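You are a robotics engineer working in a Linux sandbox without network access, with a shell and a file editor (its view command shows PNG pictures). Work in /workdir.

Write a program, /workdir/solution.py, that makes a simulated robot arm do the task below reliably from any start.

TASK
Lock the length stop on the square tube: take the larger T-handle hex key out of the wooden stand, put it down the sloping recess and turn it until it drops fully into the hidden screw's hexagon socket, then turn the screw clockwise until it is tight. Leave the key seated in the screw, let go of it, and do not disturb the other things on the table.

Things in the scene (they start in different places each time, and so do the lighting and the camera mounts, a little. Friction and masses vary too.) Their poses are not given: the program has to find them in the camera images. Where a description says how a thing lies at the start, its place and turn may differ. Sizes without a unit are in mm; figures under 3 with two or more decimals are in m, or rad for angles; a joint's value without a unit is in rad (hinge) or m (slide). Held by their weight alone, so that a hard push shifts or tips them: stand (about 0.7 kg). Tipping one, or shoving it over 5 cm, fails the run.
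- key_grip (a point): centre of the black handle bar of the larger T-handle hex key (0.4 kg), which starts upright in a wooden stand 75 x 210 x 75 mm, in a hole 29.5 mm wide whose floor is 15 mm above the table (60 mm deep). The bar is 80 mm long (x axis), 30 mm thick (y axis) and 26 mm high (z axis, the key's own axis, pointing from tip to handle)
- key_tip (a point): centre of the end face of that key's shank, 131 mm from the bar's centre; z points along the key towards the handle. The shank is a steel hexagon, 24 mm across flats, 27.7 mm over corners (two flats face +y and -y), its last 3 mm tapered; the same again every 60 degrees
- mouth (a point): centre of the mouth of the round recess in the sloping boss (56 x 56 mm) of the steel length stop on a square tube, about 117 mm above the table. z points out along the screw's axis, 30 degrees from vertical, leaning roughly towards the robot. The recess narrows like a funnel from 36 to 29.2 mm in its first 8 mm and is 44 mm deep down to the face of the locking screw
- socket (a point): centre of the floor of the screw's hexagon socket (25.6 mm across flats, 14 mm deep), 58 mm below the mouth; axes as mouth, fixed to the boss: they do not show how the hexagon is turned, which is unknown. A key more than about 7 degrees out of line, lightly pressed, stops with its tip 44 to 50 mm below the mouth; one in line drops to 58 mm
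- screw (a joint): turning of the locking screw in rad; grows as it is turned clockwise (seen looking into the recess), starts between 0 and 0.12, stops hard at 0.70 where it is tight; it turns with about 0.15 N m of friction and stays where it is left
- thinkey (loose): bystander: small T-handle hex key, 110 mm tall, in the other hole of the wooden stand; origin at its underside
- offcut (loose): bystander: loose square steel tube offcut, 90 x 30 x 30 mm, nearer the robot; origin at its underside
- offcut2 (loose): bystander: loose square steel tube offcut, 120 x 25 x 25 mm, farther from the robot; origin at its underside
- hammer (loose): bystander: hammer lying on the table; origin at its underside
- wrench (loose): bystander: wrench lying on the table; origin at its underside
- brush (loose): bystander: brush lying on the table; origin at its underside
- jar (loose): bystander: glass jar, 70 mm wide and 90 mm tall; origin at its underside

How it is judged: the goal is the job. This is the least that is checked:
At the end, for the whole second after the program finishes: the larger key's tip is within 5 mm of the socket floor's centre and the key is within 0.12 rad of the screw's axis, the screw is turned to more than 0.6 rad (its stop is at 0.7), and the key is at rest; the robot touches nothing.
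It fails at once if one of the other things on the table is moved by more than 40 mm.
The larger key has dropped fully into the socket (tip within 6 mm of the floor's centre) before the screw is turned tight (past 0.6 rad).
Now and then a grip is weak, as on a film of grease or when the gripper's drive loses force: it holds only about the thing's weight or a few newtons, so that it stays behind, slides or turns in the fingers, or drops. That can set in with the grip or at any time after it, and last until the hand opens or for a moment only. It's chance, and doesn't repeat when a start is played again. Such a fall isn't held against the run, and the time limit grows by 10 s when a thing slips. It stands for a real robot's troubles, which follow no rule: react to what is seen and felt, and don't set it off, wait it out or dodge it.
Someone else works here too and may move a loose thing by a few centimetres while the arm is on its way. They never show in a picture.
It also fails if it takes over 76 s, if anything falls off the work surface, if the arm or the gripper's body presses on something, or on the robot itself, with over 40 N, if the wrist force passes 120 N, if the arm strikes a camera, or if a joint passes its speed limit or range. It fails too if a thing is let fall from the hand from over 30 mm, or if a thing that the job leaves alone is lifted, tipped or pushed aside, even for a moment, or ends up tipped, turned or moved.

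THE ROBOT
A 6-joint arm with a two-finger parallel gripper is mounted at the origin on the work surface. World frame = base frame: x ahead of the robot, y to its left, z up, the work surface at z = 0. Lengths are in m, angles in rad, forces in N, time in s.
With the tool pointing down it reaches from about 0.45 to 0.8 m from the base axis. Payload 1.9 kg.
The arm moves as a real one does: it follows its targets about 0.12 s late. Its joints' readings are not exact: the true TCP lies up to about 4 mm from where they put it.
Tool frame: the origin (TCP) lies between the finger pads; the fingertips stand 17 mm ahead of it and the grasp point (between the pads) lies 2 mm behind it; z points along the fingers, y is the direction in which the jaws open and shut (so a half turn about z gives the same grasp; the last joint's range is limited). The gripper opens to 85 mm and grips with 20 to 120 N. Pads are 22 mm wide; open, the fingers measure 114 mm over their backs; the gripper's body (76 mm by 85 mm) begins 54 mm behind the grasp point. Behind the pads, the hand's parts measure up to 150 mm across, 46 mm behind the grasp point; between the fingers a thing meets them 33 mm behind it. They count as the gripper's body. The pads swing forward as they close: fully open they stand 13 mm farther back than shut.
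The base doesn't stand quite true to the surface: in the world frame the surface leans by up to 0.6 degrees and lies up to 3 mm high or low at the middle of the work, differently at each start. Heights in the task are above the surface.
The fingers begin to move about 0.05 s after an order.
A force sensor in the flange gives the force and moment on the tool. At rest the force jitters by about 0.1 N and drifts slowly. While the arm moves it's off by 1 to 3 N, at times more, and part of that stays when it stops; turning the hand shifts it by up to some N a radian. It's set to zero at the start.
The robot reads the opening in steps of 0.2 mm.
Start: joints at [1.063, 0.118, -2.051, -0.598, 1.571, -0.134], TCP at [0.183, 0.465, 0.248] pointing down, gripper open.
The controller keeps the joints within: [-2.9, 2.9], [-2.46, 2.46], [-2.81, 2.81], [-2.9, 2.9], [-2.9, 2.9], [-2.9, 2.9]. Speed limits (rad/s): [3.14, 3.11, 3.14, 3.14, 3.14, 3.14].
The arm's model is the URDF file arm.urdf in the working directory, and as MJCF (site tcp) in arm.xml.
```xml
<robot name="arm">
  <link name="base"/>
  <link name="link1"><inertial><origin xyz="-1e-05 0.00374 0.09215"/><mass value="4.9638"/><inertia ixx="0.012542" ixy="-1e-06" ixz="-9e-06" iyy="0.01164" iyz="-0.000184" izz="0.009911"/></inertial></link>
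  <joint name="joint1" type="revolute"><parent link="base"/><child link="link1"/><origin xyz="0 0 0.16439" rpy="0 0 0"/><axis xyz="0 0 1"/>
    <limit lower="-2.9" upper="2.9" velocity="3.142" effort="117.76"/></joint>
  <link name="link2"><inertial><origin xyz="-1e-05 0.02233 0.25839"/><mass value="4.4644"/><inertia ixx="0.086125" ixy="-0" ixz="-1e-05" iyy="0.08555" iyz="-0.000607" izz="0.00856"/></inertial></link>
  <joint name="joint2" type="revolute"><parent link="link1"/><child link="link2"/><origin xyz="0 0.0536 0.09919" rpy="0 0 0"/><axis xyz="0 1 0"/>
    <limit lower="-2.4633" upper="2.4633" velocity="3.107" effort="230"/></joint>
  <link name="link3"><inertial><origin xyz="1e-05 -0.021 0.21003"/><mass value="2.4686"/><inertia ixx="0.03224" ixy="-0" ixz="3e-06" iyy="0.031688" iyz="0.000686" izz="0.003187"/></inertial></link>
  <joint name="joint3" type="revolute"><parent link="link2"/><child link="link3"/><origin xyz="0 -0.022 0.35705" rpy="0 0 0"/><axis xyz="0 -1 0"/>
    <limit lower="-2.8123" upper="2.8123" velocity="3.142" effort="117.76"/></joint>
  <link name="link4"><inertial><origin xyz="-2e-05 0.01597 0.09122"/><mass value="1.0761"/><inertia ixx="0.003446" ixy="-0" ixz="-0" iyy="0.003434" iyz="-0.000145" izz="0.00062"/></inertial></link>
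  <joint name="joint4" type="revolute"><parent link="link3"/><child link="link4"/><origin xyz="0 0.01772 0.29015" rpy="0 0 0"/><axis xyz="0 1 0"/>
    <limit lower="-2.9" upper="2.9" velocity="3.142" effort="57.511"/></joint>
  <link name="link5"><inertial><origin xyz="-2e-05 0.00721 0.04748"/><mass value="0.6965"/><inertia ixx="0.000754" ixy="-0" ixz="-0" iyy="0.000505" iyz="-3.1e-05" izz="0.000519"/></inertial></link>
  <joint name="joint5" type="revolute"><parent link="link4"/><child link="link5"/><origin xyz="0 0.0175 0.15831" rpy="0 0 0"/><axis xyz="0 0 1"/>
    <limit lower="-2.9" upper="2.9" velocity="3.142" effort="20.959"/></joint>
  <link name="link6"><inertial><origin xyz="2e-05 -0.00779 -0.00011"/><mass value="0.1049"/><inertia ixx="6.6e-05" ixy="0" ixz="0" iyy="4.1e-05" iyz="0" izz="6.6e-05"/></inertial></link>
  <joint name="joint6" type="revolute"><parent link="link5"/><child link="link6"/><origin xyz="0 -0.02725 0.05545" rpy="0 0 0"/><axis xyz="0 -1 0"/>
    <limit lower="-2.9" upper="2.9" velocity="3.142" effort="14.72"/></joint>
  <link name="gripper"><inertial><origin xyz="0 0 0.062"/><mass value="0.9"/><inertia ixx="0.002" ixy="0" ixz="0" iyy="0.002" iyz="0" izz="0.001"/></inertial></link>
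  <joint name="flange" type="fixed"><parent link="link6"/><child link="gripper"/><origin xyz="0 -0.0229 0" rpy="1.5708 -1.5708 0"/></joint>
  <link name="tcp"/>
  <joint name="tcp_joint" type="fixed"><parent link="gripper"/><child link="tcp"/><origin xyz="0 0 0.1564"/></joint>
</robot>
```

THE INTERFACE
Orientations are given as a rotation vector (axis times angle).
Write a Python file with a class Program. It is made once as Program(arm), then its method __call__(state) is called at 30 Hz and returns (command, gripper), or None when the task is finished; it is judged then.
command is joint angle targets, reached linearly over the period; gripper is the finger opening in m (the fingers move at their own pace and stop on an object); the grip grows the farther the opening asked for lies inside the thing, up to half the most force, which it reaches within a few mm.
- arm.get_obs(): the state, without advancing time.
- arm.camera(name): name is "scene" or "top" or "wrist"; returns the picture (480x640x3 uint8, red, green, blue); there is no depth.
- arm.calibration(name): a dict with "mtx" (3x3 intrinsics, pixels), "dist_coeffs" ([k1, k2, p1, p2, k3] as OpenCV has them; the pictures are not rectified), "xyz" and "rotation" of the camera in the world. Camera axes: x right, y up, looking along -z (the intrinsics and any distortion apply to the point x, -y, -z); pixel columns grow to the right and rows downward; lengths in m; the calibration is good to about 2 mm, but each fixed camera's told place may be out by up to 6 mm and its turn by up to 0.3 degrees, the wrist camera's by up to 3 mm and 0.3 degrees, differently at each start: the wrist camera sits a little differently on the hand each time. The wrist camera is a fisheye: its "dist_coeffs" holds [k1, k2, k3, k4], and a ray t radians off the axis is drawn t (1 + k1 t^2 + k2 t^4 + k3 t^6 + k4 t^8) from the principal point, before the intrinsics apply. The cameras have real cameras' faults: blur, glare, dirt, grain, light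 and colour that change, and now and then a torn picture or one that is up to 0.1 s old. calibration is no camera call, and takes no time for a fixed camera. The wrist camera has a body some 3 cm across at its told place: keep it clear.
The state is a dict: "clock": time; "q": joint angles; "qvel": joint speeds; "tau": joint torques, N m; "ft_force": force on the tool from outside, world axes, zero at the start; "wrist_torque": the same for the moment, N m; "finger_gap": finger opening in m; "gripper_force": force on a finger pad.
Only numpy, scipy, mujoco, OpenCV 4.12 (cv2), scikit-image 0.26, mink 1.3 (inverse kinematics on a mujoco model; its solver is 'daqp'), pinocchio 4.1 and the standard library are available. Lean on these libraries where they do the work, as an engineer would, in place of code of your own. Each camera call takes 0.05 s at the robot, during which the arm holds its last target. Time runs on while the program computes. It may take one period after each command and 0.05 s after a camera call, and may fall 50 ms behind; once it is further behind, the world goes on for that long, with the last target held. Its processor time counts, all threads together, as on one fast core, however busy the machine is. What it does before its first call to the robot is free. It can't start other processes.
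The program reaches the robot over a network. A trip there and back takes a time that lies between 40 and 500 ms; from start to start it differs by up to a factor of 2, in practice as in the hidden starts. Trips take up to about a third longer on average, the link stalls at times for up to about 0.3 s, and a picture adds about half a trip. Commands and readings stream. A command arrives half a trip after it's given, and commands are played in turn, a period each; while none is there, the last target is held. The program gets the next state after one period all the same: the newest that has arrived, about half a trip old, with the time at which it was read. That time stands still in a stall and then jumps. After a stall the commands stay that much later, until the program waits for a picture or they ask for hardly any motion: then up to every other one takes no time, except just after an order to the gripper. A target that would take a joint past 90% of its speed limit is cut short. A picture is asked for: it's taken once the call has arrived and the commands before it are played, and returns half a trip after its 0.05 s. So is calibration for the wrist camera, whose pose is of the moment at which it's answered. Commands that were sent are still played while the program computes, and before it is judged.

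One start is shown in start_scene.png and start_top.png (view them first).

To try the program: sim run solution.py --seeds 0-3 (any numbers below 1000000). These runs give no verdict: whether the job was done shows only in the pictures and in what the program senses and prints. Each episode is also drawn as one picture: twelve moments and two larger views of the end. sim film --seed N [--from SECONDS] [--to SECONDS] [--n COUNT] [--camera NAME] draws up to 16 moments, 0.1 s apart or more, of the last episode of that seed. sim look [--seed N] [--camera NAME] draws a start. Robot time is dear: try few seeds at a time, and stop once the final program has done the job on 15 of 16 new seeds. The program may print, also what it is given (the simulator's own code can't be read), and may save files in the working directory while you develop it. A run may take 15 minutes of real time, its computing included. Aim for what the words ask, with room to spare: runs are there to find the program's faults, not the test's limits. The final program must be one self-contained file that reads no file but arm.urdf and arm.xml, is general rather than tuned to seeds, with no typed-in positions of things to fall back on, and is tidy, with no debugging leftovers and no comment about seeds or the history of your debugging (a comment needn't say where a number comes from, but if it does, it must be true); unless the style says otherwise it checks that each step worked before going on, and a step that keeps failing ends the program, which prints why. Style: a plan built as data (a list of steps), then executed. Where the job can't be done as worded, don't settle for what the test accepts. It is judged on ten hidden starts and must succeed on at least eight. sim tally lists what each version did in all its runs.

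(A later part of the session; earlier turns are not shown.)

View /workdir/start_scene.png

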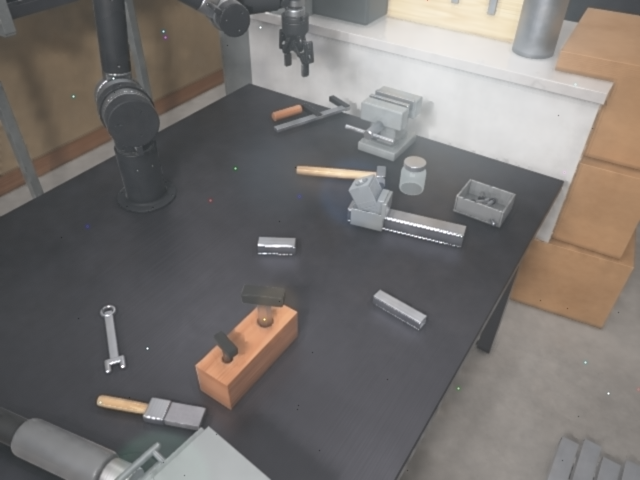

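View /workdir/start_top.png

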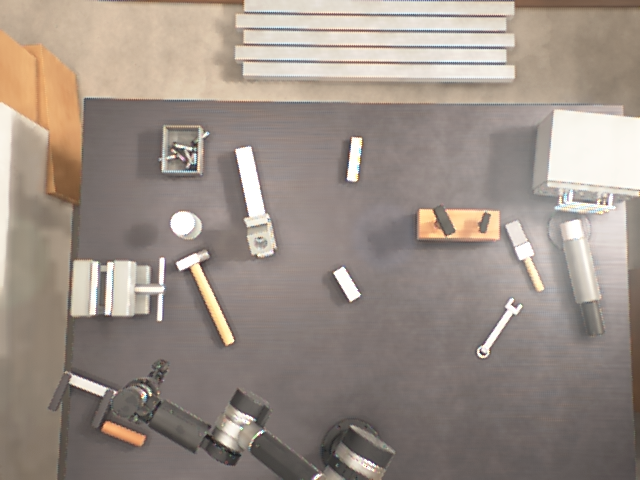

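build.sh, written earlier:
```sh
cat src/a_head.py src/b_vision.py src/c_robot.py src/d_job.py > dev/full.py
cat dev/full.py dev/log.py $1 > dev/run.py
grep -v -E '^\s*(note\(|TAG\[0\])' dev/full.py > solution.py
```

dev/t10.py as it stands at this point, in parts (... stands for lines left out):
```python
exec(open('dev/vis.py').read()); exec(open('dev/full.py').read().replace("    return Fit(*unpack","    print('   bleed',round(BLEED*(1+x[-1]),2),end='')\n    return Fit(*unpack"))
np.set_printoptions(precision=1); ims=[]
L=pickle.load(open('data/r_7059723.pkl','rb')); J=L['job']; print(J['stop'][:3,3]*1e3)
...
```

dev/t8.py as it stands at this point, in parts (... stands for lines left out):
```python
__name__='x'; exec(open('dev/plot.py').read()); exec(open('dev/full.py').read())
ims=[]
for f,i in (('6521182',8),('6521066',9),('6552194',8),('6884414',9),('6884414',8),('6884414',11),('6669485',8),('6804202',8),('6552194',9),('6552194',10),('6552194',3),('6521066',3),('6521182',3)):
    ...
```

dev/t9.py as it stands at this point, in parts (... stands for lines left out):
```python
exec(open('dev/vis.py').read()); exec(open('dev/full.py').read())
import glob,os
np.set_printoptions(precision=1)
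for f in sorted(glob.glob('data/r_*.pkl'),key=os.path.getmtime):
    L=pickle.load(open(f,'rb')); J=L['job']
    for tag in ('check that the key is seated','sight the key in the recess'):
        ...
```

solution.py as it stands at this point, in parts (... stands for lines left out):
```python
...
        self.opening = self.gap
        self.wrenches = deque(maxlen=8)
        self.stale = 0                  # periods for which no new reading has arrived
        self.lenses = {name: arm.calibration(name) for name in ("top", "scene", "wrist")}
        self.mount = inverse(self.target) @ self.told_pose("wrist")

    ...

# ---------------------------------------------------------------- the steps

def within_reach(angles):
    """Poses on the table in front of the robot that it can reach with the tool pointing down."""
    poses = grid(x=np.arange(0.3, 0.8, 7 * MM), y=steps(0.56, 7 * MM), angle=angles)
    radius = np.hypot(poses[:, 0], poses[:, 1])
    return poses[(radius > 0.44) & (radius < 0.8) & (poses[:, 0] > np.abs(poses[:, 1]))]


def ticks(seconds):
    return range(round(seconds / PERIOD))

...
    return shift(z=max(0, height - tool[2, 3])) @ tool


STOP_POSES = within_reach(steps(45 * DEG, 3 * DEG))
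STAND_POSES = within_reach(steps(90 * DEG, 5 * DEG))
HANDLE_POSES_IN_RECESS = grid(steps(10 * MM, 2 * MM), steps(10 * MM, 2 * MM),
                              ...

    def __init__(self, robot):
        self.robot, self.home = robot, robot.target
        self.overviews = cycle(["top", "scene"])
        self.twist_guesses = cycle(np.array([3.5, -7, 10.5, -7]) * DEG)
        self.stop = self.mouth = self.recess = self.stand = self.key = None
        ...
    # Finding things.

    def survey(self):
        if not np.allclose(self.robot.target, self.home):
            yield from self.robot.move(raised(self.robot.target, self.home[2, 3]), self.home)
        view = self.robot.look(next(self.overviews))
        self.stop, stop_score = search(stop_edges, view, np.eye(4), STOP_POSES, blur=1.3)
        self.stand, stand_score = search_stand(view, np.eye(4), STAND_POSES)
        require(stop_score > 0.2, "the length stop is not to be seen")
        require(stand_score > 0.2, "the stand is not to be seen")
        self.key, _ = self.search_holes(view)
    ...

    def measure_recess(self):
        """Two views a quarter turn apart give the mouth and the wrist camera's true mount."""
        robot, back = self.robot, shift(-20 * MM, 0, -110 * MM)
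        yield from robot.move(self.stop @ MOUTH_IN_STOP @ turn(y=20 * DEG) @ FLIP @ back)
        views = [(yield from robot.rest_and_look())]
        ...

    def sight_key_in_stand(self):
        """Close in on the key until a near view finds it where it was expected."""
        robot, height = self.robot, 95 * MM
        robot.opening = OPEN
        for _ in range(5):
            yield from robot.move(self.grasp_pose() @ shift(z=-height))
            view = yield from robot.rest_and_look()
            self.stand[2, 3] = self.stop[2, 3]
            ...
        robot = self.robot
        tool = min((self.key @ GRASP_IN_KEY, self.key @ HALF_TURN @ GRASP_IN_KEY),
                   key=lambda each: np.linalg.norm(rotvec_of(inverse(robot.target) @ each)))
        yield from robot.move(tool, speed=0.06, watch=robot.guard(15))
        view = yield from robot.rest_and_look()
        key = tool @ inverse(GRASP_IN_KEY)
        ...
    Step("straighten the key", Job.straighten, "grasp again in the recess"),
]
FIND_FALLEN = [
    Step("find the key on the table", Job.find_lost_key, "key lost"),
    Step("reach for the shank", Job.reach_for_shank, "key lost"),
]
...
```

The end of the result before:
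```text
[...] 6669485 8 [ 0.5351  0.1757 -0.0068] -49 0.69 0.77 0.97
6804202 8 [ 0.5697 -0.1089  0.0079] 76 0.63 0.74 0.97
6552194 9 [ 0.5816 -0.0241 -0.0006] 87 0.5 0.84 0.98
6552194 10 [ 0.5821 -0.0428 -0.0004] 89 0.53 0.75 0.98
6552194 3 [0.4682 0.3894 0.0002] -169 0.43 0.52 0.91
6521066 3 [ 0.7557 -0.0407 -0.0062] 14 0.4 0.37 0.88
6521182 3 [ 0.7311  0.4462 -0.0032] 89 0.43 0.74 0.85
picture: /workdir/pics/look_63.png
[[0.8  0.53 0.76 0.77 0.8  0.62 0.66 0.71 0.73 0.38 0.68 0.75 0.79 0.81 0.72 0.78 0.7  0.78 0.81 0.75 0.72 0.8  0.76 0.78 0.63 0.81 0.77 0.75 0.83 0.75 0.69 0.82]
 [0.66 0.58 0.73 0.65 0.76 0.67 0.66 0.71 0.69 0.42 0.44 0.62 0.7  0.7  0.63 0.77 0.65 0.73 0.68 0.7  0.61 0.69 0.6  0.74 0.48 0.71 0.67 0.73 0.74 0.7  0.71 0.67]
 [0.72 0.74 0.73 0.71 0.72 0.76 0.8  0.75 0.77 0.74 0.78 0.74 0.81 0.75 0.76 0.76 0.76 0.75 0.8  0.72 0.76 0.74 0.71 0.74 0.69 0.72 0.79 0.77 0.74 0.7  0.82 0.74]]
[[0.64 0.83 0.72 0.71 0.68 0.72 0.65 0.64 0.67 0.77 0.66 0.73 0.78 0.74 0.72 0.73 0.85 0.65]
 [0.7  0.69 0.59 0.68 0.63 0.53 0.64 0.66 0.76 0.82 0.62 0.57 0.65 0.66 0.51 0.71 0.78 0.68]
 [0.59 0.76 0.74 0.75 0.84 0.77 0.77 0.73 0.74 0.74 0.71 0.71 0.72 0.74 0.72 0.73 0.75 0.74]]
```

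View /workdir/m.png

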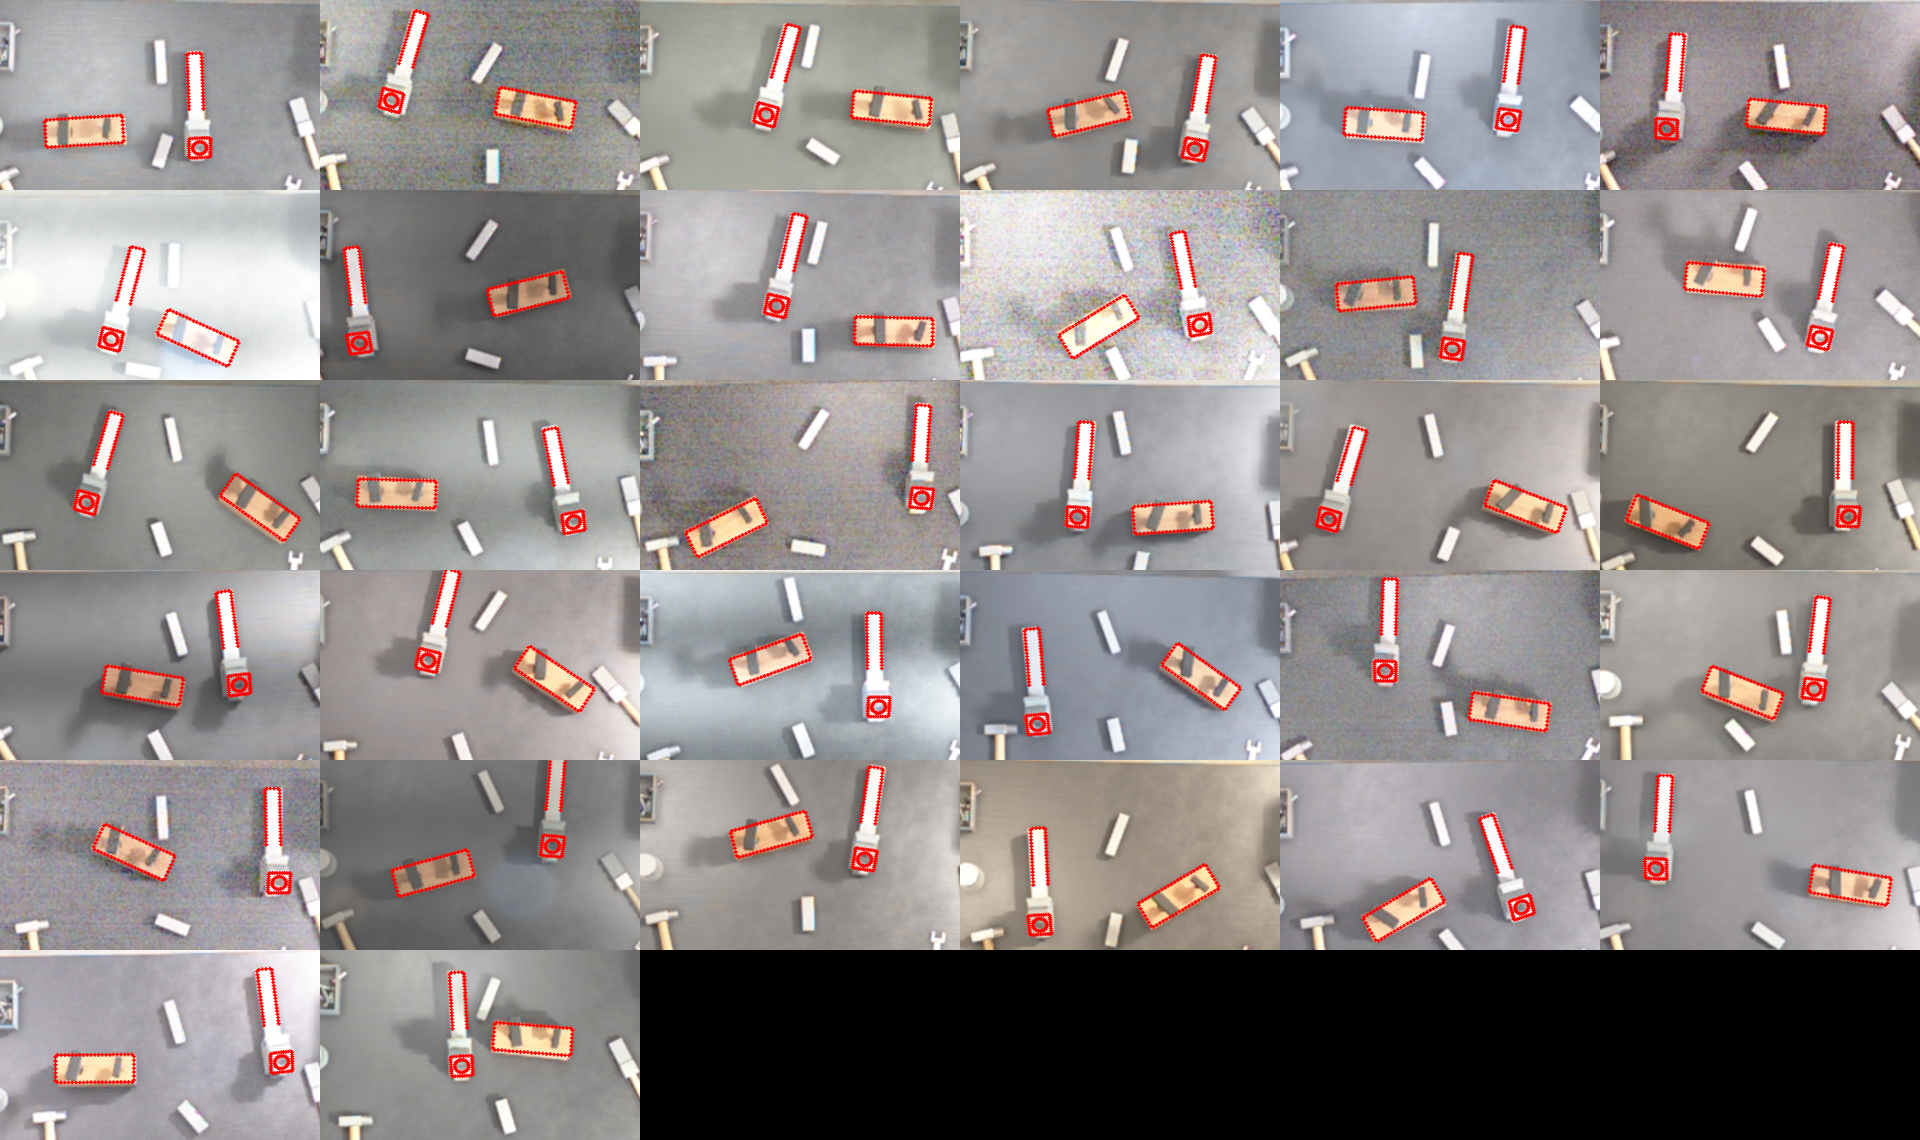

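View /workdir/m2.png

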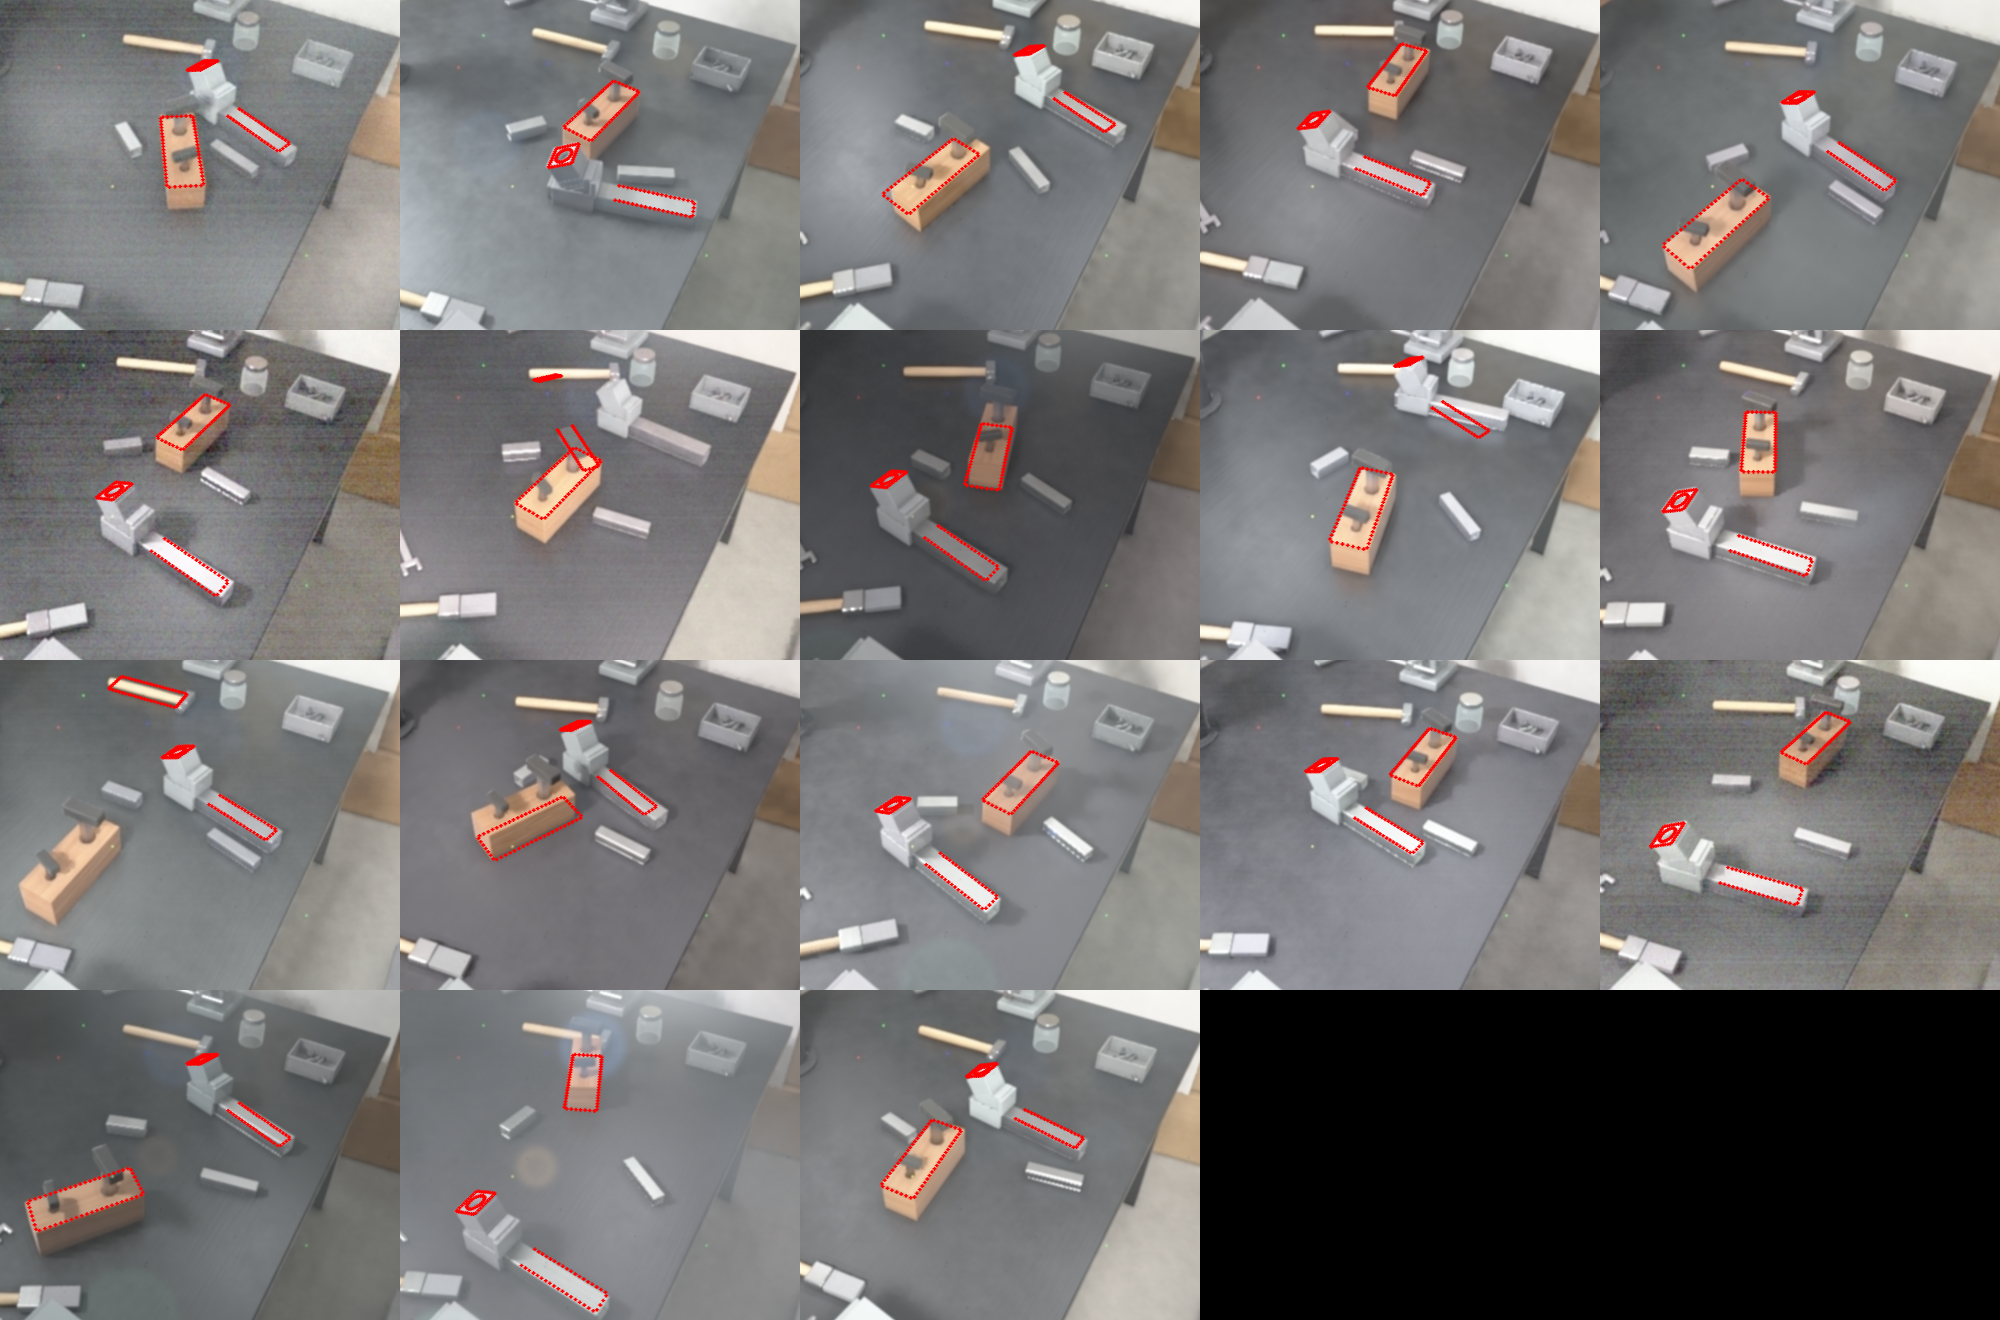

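```bash
cd /workdir; python - <<'E'
exec(open('dev/ed.py').read())
between(D,"def within_reach","def ticks",'''def within_reach(angles):
    """Poses, counted from MIDDLE, that lie in front of the robot and within its reach."""
    poses = grid(x=steps(0.32, 7 * MM), y=steps(0.56, 7 * MM), angle=angles)
    x, y, _ = place(MIDDLE, poses[:, :3]).T
    return poses[(np.hypot(x, y) > REACH[0]) & (np.hypot(x, y) < REACH[1]) & (x > np.abs(y))]


''')
sub(D,"STOP_POSES = within","REACH = (0.44, 0.8)\nMIDDLE = shift(x=np.mean(REACH))\nSTOP_POSES = within")
sub(D,'''cycle(["top", "scene"])''','''cycle(["top", "wrist"])
        self.view_shifts = Counter()''')
between(D,"        if not np.allclose(self.robot.target, self.home)","        require(stop_score",'''        robot, camera = self.robot, next(self.overviews)
        vantage = self.home if camera == "top" else MIDDLE @ shift(-0.12, 0, 0.36) @ FLIP
        if not np.allclose(robot.target, vantage):
            yield from robot.move(raised(robot.target, self.home[2, 3]), vantage)
            yield from robot.hold(0.35)
        view = robot.look(camera)
        self.stop, stop_score = search(stop_edges, view, MIDDLE, STOP_POSES, blur=1.3)
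        self.stand, stand_score = search_stand(view, MIDDLE, STAND_POSES)
''')
sub(D,"        self.view_shifts = Counter()","        self.recess_vantages = cycle(np.array([-20, -45, 0]) * MM)     # a repeated look avoids the same glare\n        self.stand_vantages = cycle(np.array([0, -30, 15]) * MM)")
sub(D,"shift(-20 * MM, 0, -110 * MM)","shift(next(self.recess_vantages), 0, -110 * MM)")
sub(D,"robot, height = self.robot, 95 * MM","robot, height, aside = self.robot, 95 * MM, next(self.stand_vantages)")
sub(D,"self.grasp_pose() @ shift(z=-height))","self.grasp_pose() @ shift(aside * height / (95 * MM), 0, -height))")
sub(C,'for name in ("top", "scene", "wrist")}','for name in ("top", "wrist")}')
sub(D,'''        yield from robot.move(tool, speed=0.06, watch=robot.guard(15))''','''        yield from robot.move(tool, speed=0.06, watch=robot.guard(15))''')
E
sh build.sh; cat > dev/t13.py <<'E'
exec(open('dev/vis.py').read()); exec(open('dev/full.py').read())
import glob,os
for f in sorted(glob.glob('data/r_*.pkl'),key=os.path.getmtime):
    L=pickle.load(open(f,'rb')); J=L['job']; V=[v for v in L['views'] if v['tag']=='find the key on the table'][:1]
    for v in V:
        v=View(*v['args']); t=time.process_time(); A,sa=search(stop_edges,v,MIDDLE,STOP_POSES,1.3); B,sb=search_stand(v,MIDDLE,STAND_POSES)
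        print(f,(A-J['stop'])[:2,3]*1e3,round(sa,2),(B-J['stand'])[:2,3]*1e3,round(sb,2),round(time.process_time()-t,2))
E
python dev/t13.py; sim run dev/run.py --seeds 23-24 | grep -v -E "drawn|held|survey|printed|Done"; sim run dev/run.py --seeds 27-32 | grep -v -E "drawn|held|survey|printed|Done"
```

```text
data/r_6521066.pkl [-6.5208 -0.2672] 0.82 [-0.8954  4.3868] 0.79 0.65
data/r_6521182.pkl [-3.4538  2.6373] 0.84 [ 0.6587 -4.5705] 0.72 0.8
data/r_6552194.pkl [-2.3976 -2.2465] 0.85 [ 4.4808 -2.9263] 0.78 0.76
data/r_6669485.pkl [ 0.4047 -0.2747] 0.83 [-1.6554  5.6215] 0.81 0.78
data/r_6705442.pkl [-2.4089 -2.5187] 0.85 [ 4.3665 -3.1824] 0.78 0.71
data/r_6706809.pkl [3.5289 2.6619] 0.74 [ 0.0199 -2.9773] 0.81 0.76
data/r_6756935.pkl [ 0.4473 -0.2873] 0.83 [-1.6947  5.7423] 0.82 0.81
data/r_6803552.pkl [3.5472 2.6466] 0.73 [-2.2544 -4.6583] 0.82 0.79
data/r_6804202.pkl [-2.4529 -2.0716] 0.83 [-0.8094  6.87  ] 0.72 0.75
data/r_6884414.pkl [ 2.5143 -1.9653] 0.78 [-4.6859  2.9629] 0.78 0.81
data/r_6921916.pkl [-2.4749 -2.3436] 0.87 [1.3607 3.6626] 0.72 0.78
seed 23: ran (36.78 s, 0.93 s of it while the program computed)
  peaks (forces smoothed over 0.04 s; joint_speed as a share of its limit): {'wrist_N': 17.74, 'joint_speed': 0.51}
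      4.8 recess 0.86 0.91 [ 0.74 -0.72 -0.09] [534.5  299.38   0.62] 0.0
      7.3 stand 0.47 [-3.  9.]
      7.3 key 0.88 0.97 [ -4.93  50.34 145.93] [ 596.13 -172.12  146.55]
      8.6 stand 0.46 [-3.  0.]
      8.6 key 0.86 0.99 [ -3.45  51.4  146.12] [ 596.75 -171.11  146.75]
      10.2 between 0.92 [ 1.48 -0.29  0.62]
      12.8 slide -0.48 [0.84 0.88 0.52] 59.57
      17.0 slide 2.55 [0.76 0.8  0.72] 59.72
      25.9 contact 55.65 [-0.11 -1.92]
      27.5 seated 61.56 -0.02 [-0.76 -2.41] None
      30.8 tight 44.26 61.54 0.39
      34.8 in recess 0.84 [-3.77  0.32 71.62] 49.66
    log data/r_7377827.pkl
seed 24: ran (46.14 s, 0.94 s of it while the program computed)
  peaks (forces smoothed over 0.04 s; joint_speed as a share of its limit): {'wrist_N': 28.94, 'joint_speed': 0.51}
      6.5 recess 0.73 0.74 [ 2.29  1.52 -0.23] [ 560.69 -234.13   -2.77] 0.0
      8.9 stand 0.53 [ 9. -6.]
      8.9 key 0.84 0.99 [ -1.24  51.52 147.68] [557.14 285.66 144.92]
      10.3 stand 0.51 [0. 0.]
      10.3 key 0.91 0.92 [ -0.87  50.72 146.68] [557.25 284.79 143.91]
      12.2 between 0.84 [-0.04  1.11 -0.03]
    14.0 s: could not draw the key: the grip is weak.
      15.5 between 0.88 [ 0.09  0.41 -0.  ]
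      18.7 slide 0.93 [0.88 0.88 0.36] 59.65
      23.0 slide -2.53 [0.44 0.44 0.36] 59.84
      32.2 contact 51.62 [-0.  0.]
      35.1 seated 62.32 0.0 [-0.99  0.7 ] None
      39.6 tight 54.87 62.17 0.4
      43.8 in recess 0.82 [-6.62  0.69 66.76] -137.32
    log data/r_7388064.pkl
2 run
seed 27: ran (46.16 s, 0.95 s of it while the program computed)
  peaks (forces smoothed over 0.04 s; joint_speed as a share of its limit): {'wrist_N': 33.17, 'joint_speed': 0.58}
      6.0 recess 0.86 0.81 [-1.02 -0.93 -0.63] [ 589.85 -129.09   -2.15] 0.0
      8.6 stand 0.61 [-9.  3.]
      8.6 key 0.84 0.99 [ -2.76  50.57 147.59] [599.27 103.36 145.45]
      10.0 stand 0.59 [0. 0.]
      10.0 key 0.87 0.96 [ -2.95  50.77 147.26] [599.16 103.62 145.11]
      11.7 between 0.87 [ 0.37  0.18 -0.32]
      14.8 slide 0.8 [0.88 0.88 0.36] 59.49
      17.9 slide 13.1 [0.48 0.84 0.88] 59.64
      29.5 contact 48.1 [-0.01  0.  ]
      35.3 seated 59.25 27.12 [0.43 0.25] None
      39.6 tight 52.07 59.09 0.41
      43.9 in recess 0.93 [-4.9   1.03 74.11] -106.28
    log data/r_7445099.pkl
seed 28: ran (38.8 s, 0.94 s of it while the program computed)
  peaks (forces smoothed over 0.04 s; joint_speed as a share of its limit): {'wrist_N': 19.29, 'joint_speed': 0.52}
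      4.9 recess 0.78 0.92 [1.77 0.71 0.4 ] [547.18 318.21  -1.48] 0.0
      6.7 stand 0.64 [-6. -3.]
      6.7 key 0.72 0.99 [ -1.62  50.31 145.01] [588.04 -34.59 143.53]
      8.0 stand 0.59 [0. 0.]
      8.0 key 0.75 0.95 [ -1.53  51.29 144.02] [587.58 -33.72 142.53]
      9.8 between 0.92 [-0.04 -0.66  1.19]
      12.6 slide -1.0 [0.96 0.96 0.44] 59.67
      16.0 slide 0.22 [0.72 0.72 0.52] 59.77
      23.8 contact 49.78 [ 0.29 -0.16]
      29.0 seated 60.85 23.68 [ 0.87 -0.94] None
      32.8 tight 48.04 60.85 0.41
      36.7 in recess 0.89 [-3.53  2.06 75.45] 71.72
    log data/r_7445084.pkl
seed 29: ran (43.59 s, 0.87 s of it while the program computed)
  peaks (forces smoothed over 0.04 s; joint_speed as a share of its limit): {'wrist_N': 27.23, 'joint_speed': 0.56}
      5.3 recess 0.63 0.84 [ 0.6  -1.47 -0.95] [504.36 212.26  -1.95] 0.0
      7.8 stand 0.47 [-3.  0.]
      7.8 key 0.65 1.0 [ -0.98  50.34 146.91] [ 595.02 -264.66  144.96]
      9.2 stand 0.44 [0. 0.]
      9.2 key 0.7 0.96 [ -0.69  49.82 147.67] [ 595.31 -265.18  145.72]
      11.0 between 0.89 [0.16 0.09 0.8 ]
      14.1 slide 0.1 [0.88 0.88 0.52] 59.65
      18.5 slide -2.16 [0.68 0.64 0.6 ] 59.74
      27.2 contact 51.04 [-0. -0.]
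      33.7 seated 61.98 37.42 [-0.56 -1.35] None
      37.1 tight 45.85 61.78 0.41
      41.4 in recess 0.89 [-2.87  0.8  72.54] 86.31
    log data/r_7446390.pkl
seed 30: ran (44.79 s, 0.82 s of it while the program computed)
  peaks (forces smoothed over 0.04 s; joint_speed as a share of its limit): {'wrist_N': 28.37, 'joint_speed': 0.62}
      5.4 recess 0.87 0.96 [ 0.46 -1.62 -1.39] [576.16 150.11  -2.73] 0.0
      8.1 stand 0.56 [3. 6.]
      8.1 key 0.77 1.0 [ -0.55  50.54 144.17] [585.63  24.29 141.44]
      9.6 stand 0.54 [0. 3.]
      9.6 key 0.81 0.96 [  0.54  47.84 145.74] [585.2   24.76 143.01]
      11.4 between 0.98 [ 0.52 -0.04 -0.11]
      14.6 slide 1.27 [1.   1.   0.28] 59.4
      17.8 slide 2.15 [0.76 0.72 0.32] 59.53
      26.8 contact 48.78 [0.01 0.01]
      33.9 seated 59.84 44.3 [-0.74 -0.18] None
      38.1 tight 52.55 59.6 0.39
      42.5 in recess 0.99 [-3.71  0.33 71.  ] -91.73
    log data/r_7450506.pkl
seed 31: ran (38.32 s, 0.88 s of it while the program computed)
  peaks (forces smoothed over 0.04 s; joint_speed as a share of its limit): {'wrist_N': 19.28, 'joint_speed': 0.55}
      6.5 recess 0.89 0.87 [-1.81  0.72  0.46] [ 604.78 -313.99   -1.36] 0.0
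      8.7 stand 0.58 [-12.  -3.]
      8.7 key 0.88 0.99 [1.0000e-02 5.1550e+01 1.4561e+02] [704.02 119.07 144.26]
      10.1 stand 0.56 [0. 0.]
      10.1 key 0.91 0.96 [ -0.32  51.42 145.13] [703.66 119.08 143.78]
      11.7 between 0.81 [0.37 0.25 0.12]
      14.4 slide 0.27 [0.92 0.92 0.44] 60.01
      18.2 slide 1.64 [0.6  0.52 0.36] 60.11
      26.2 contact 51.29 [-0.  0.]
      29.2 seated 61.94 1.16 [-0.75  0.7 ] None
      32.3 tight 42.47 61.87 0.4
      36.3 in recess 0.91 [-4.09 -0.16 71.65] -126.99
    log data/r_7491546.pkl
seed 32: ran (40.56 s, 0.82 s of it while the program computed)
  peaks (forces smoothed over 0.04 s; joint_speed as a share of its limit): {'wrist_N': 24.74, 'joint_speed': 0.58}
      5.8 recess 0.88 0.88 [ 0.41 -0.22 -0.1 ] [ 6.5361e+02 -1.8598e+02  4.7000e-01] 0.0
      8.1 stand 0.67 [ -3. -12.]
      8.1 key 0.89 1.0 [-6.0000e-02  5.0190e+01  1.4528e+02] [587.85 176.52 145.75]
      9.4 stand 0.69 [0. 0.]
      9.4 key 0.88 0.96 [ -0.28  50.08 145.68] [587.67 176.36 146.15]
      11.1 between 0.98 [0.49 0.5  0.31]
      13.8 slide 0.36 [1.   1.   0.24] 59.37
      16.9 slide 1.29 [0.56 0.52 0.2 ] 59.53
      24.5 contact 48.05 [-0.  0.]
      30.9 seated 59.13 32.48 [-0.45  0.13] None
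      34.5 tight 46.44 59.03 0.43
      38.5 in recess 0.87 [-4.17  1.29 70.83] -98.71
    log data/r_7496641.pkl
6 run
```

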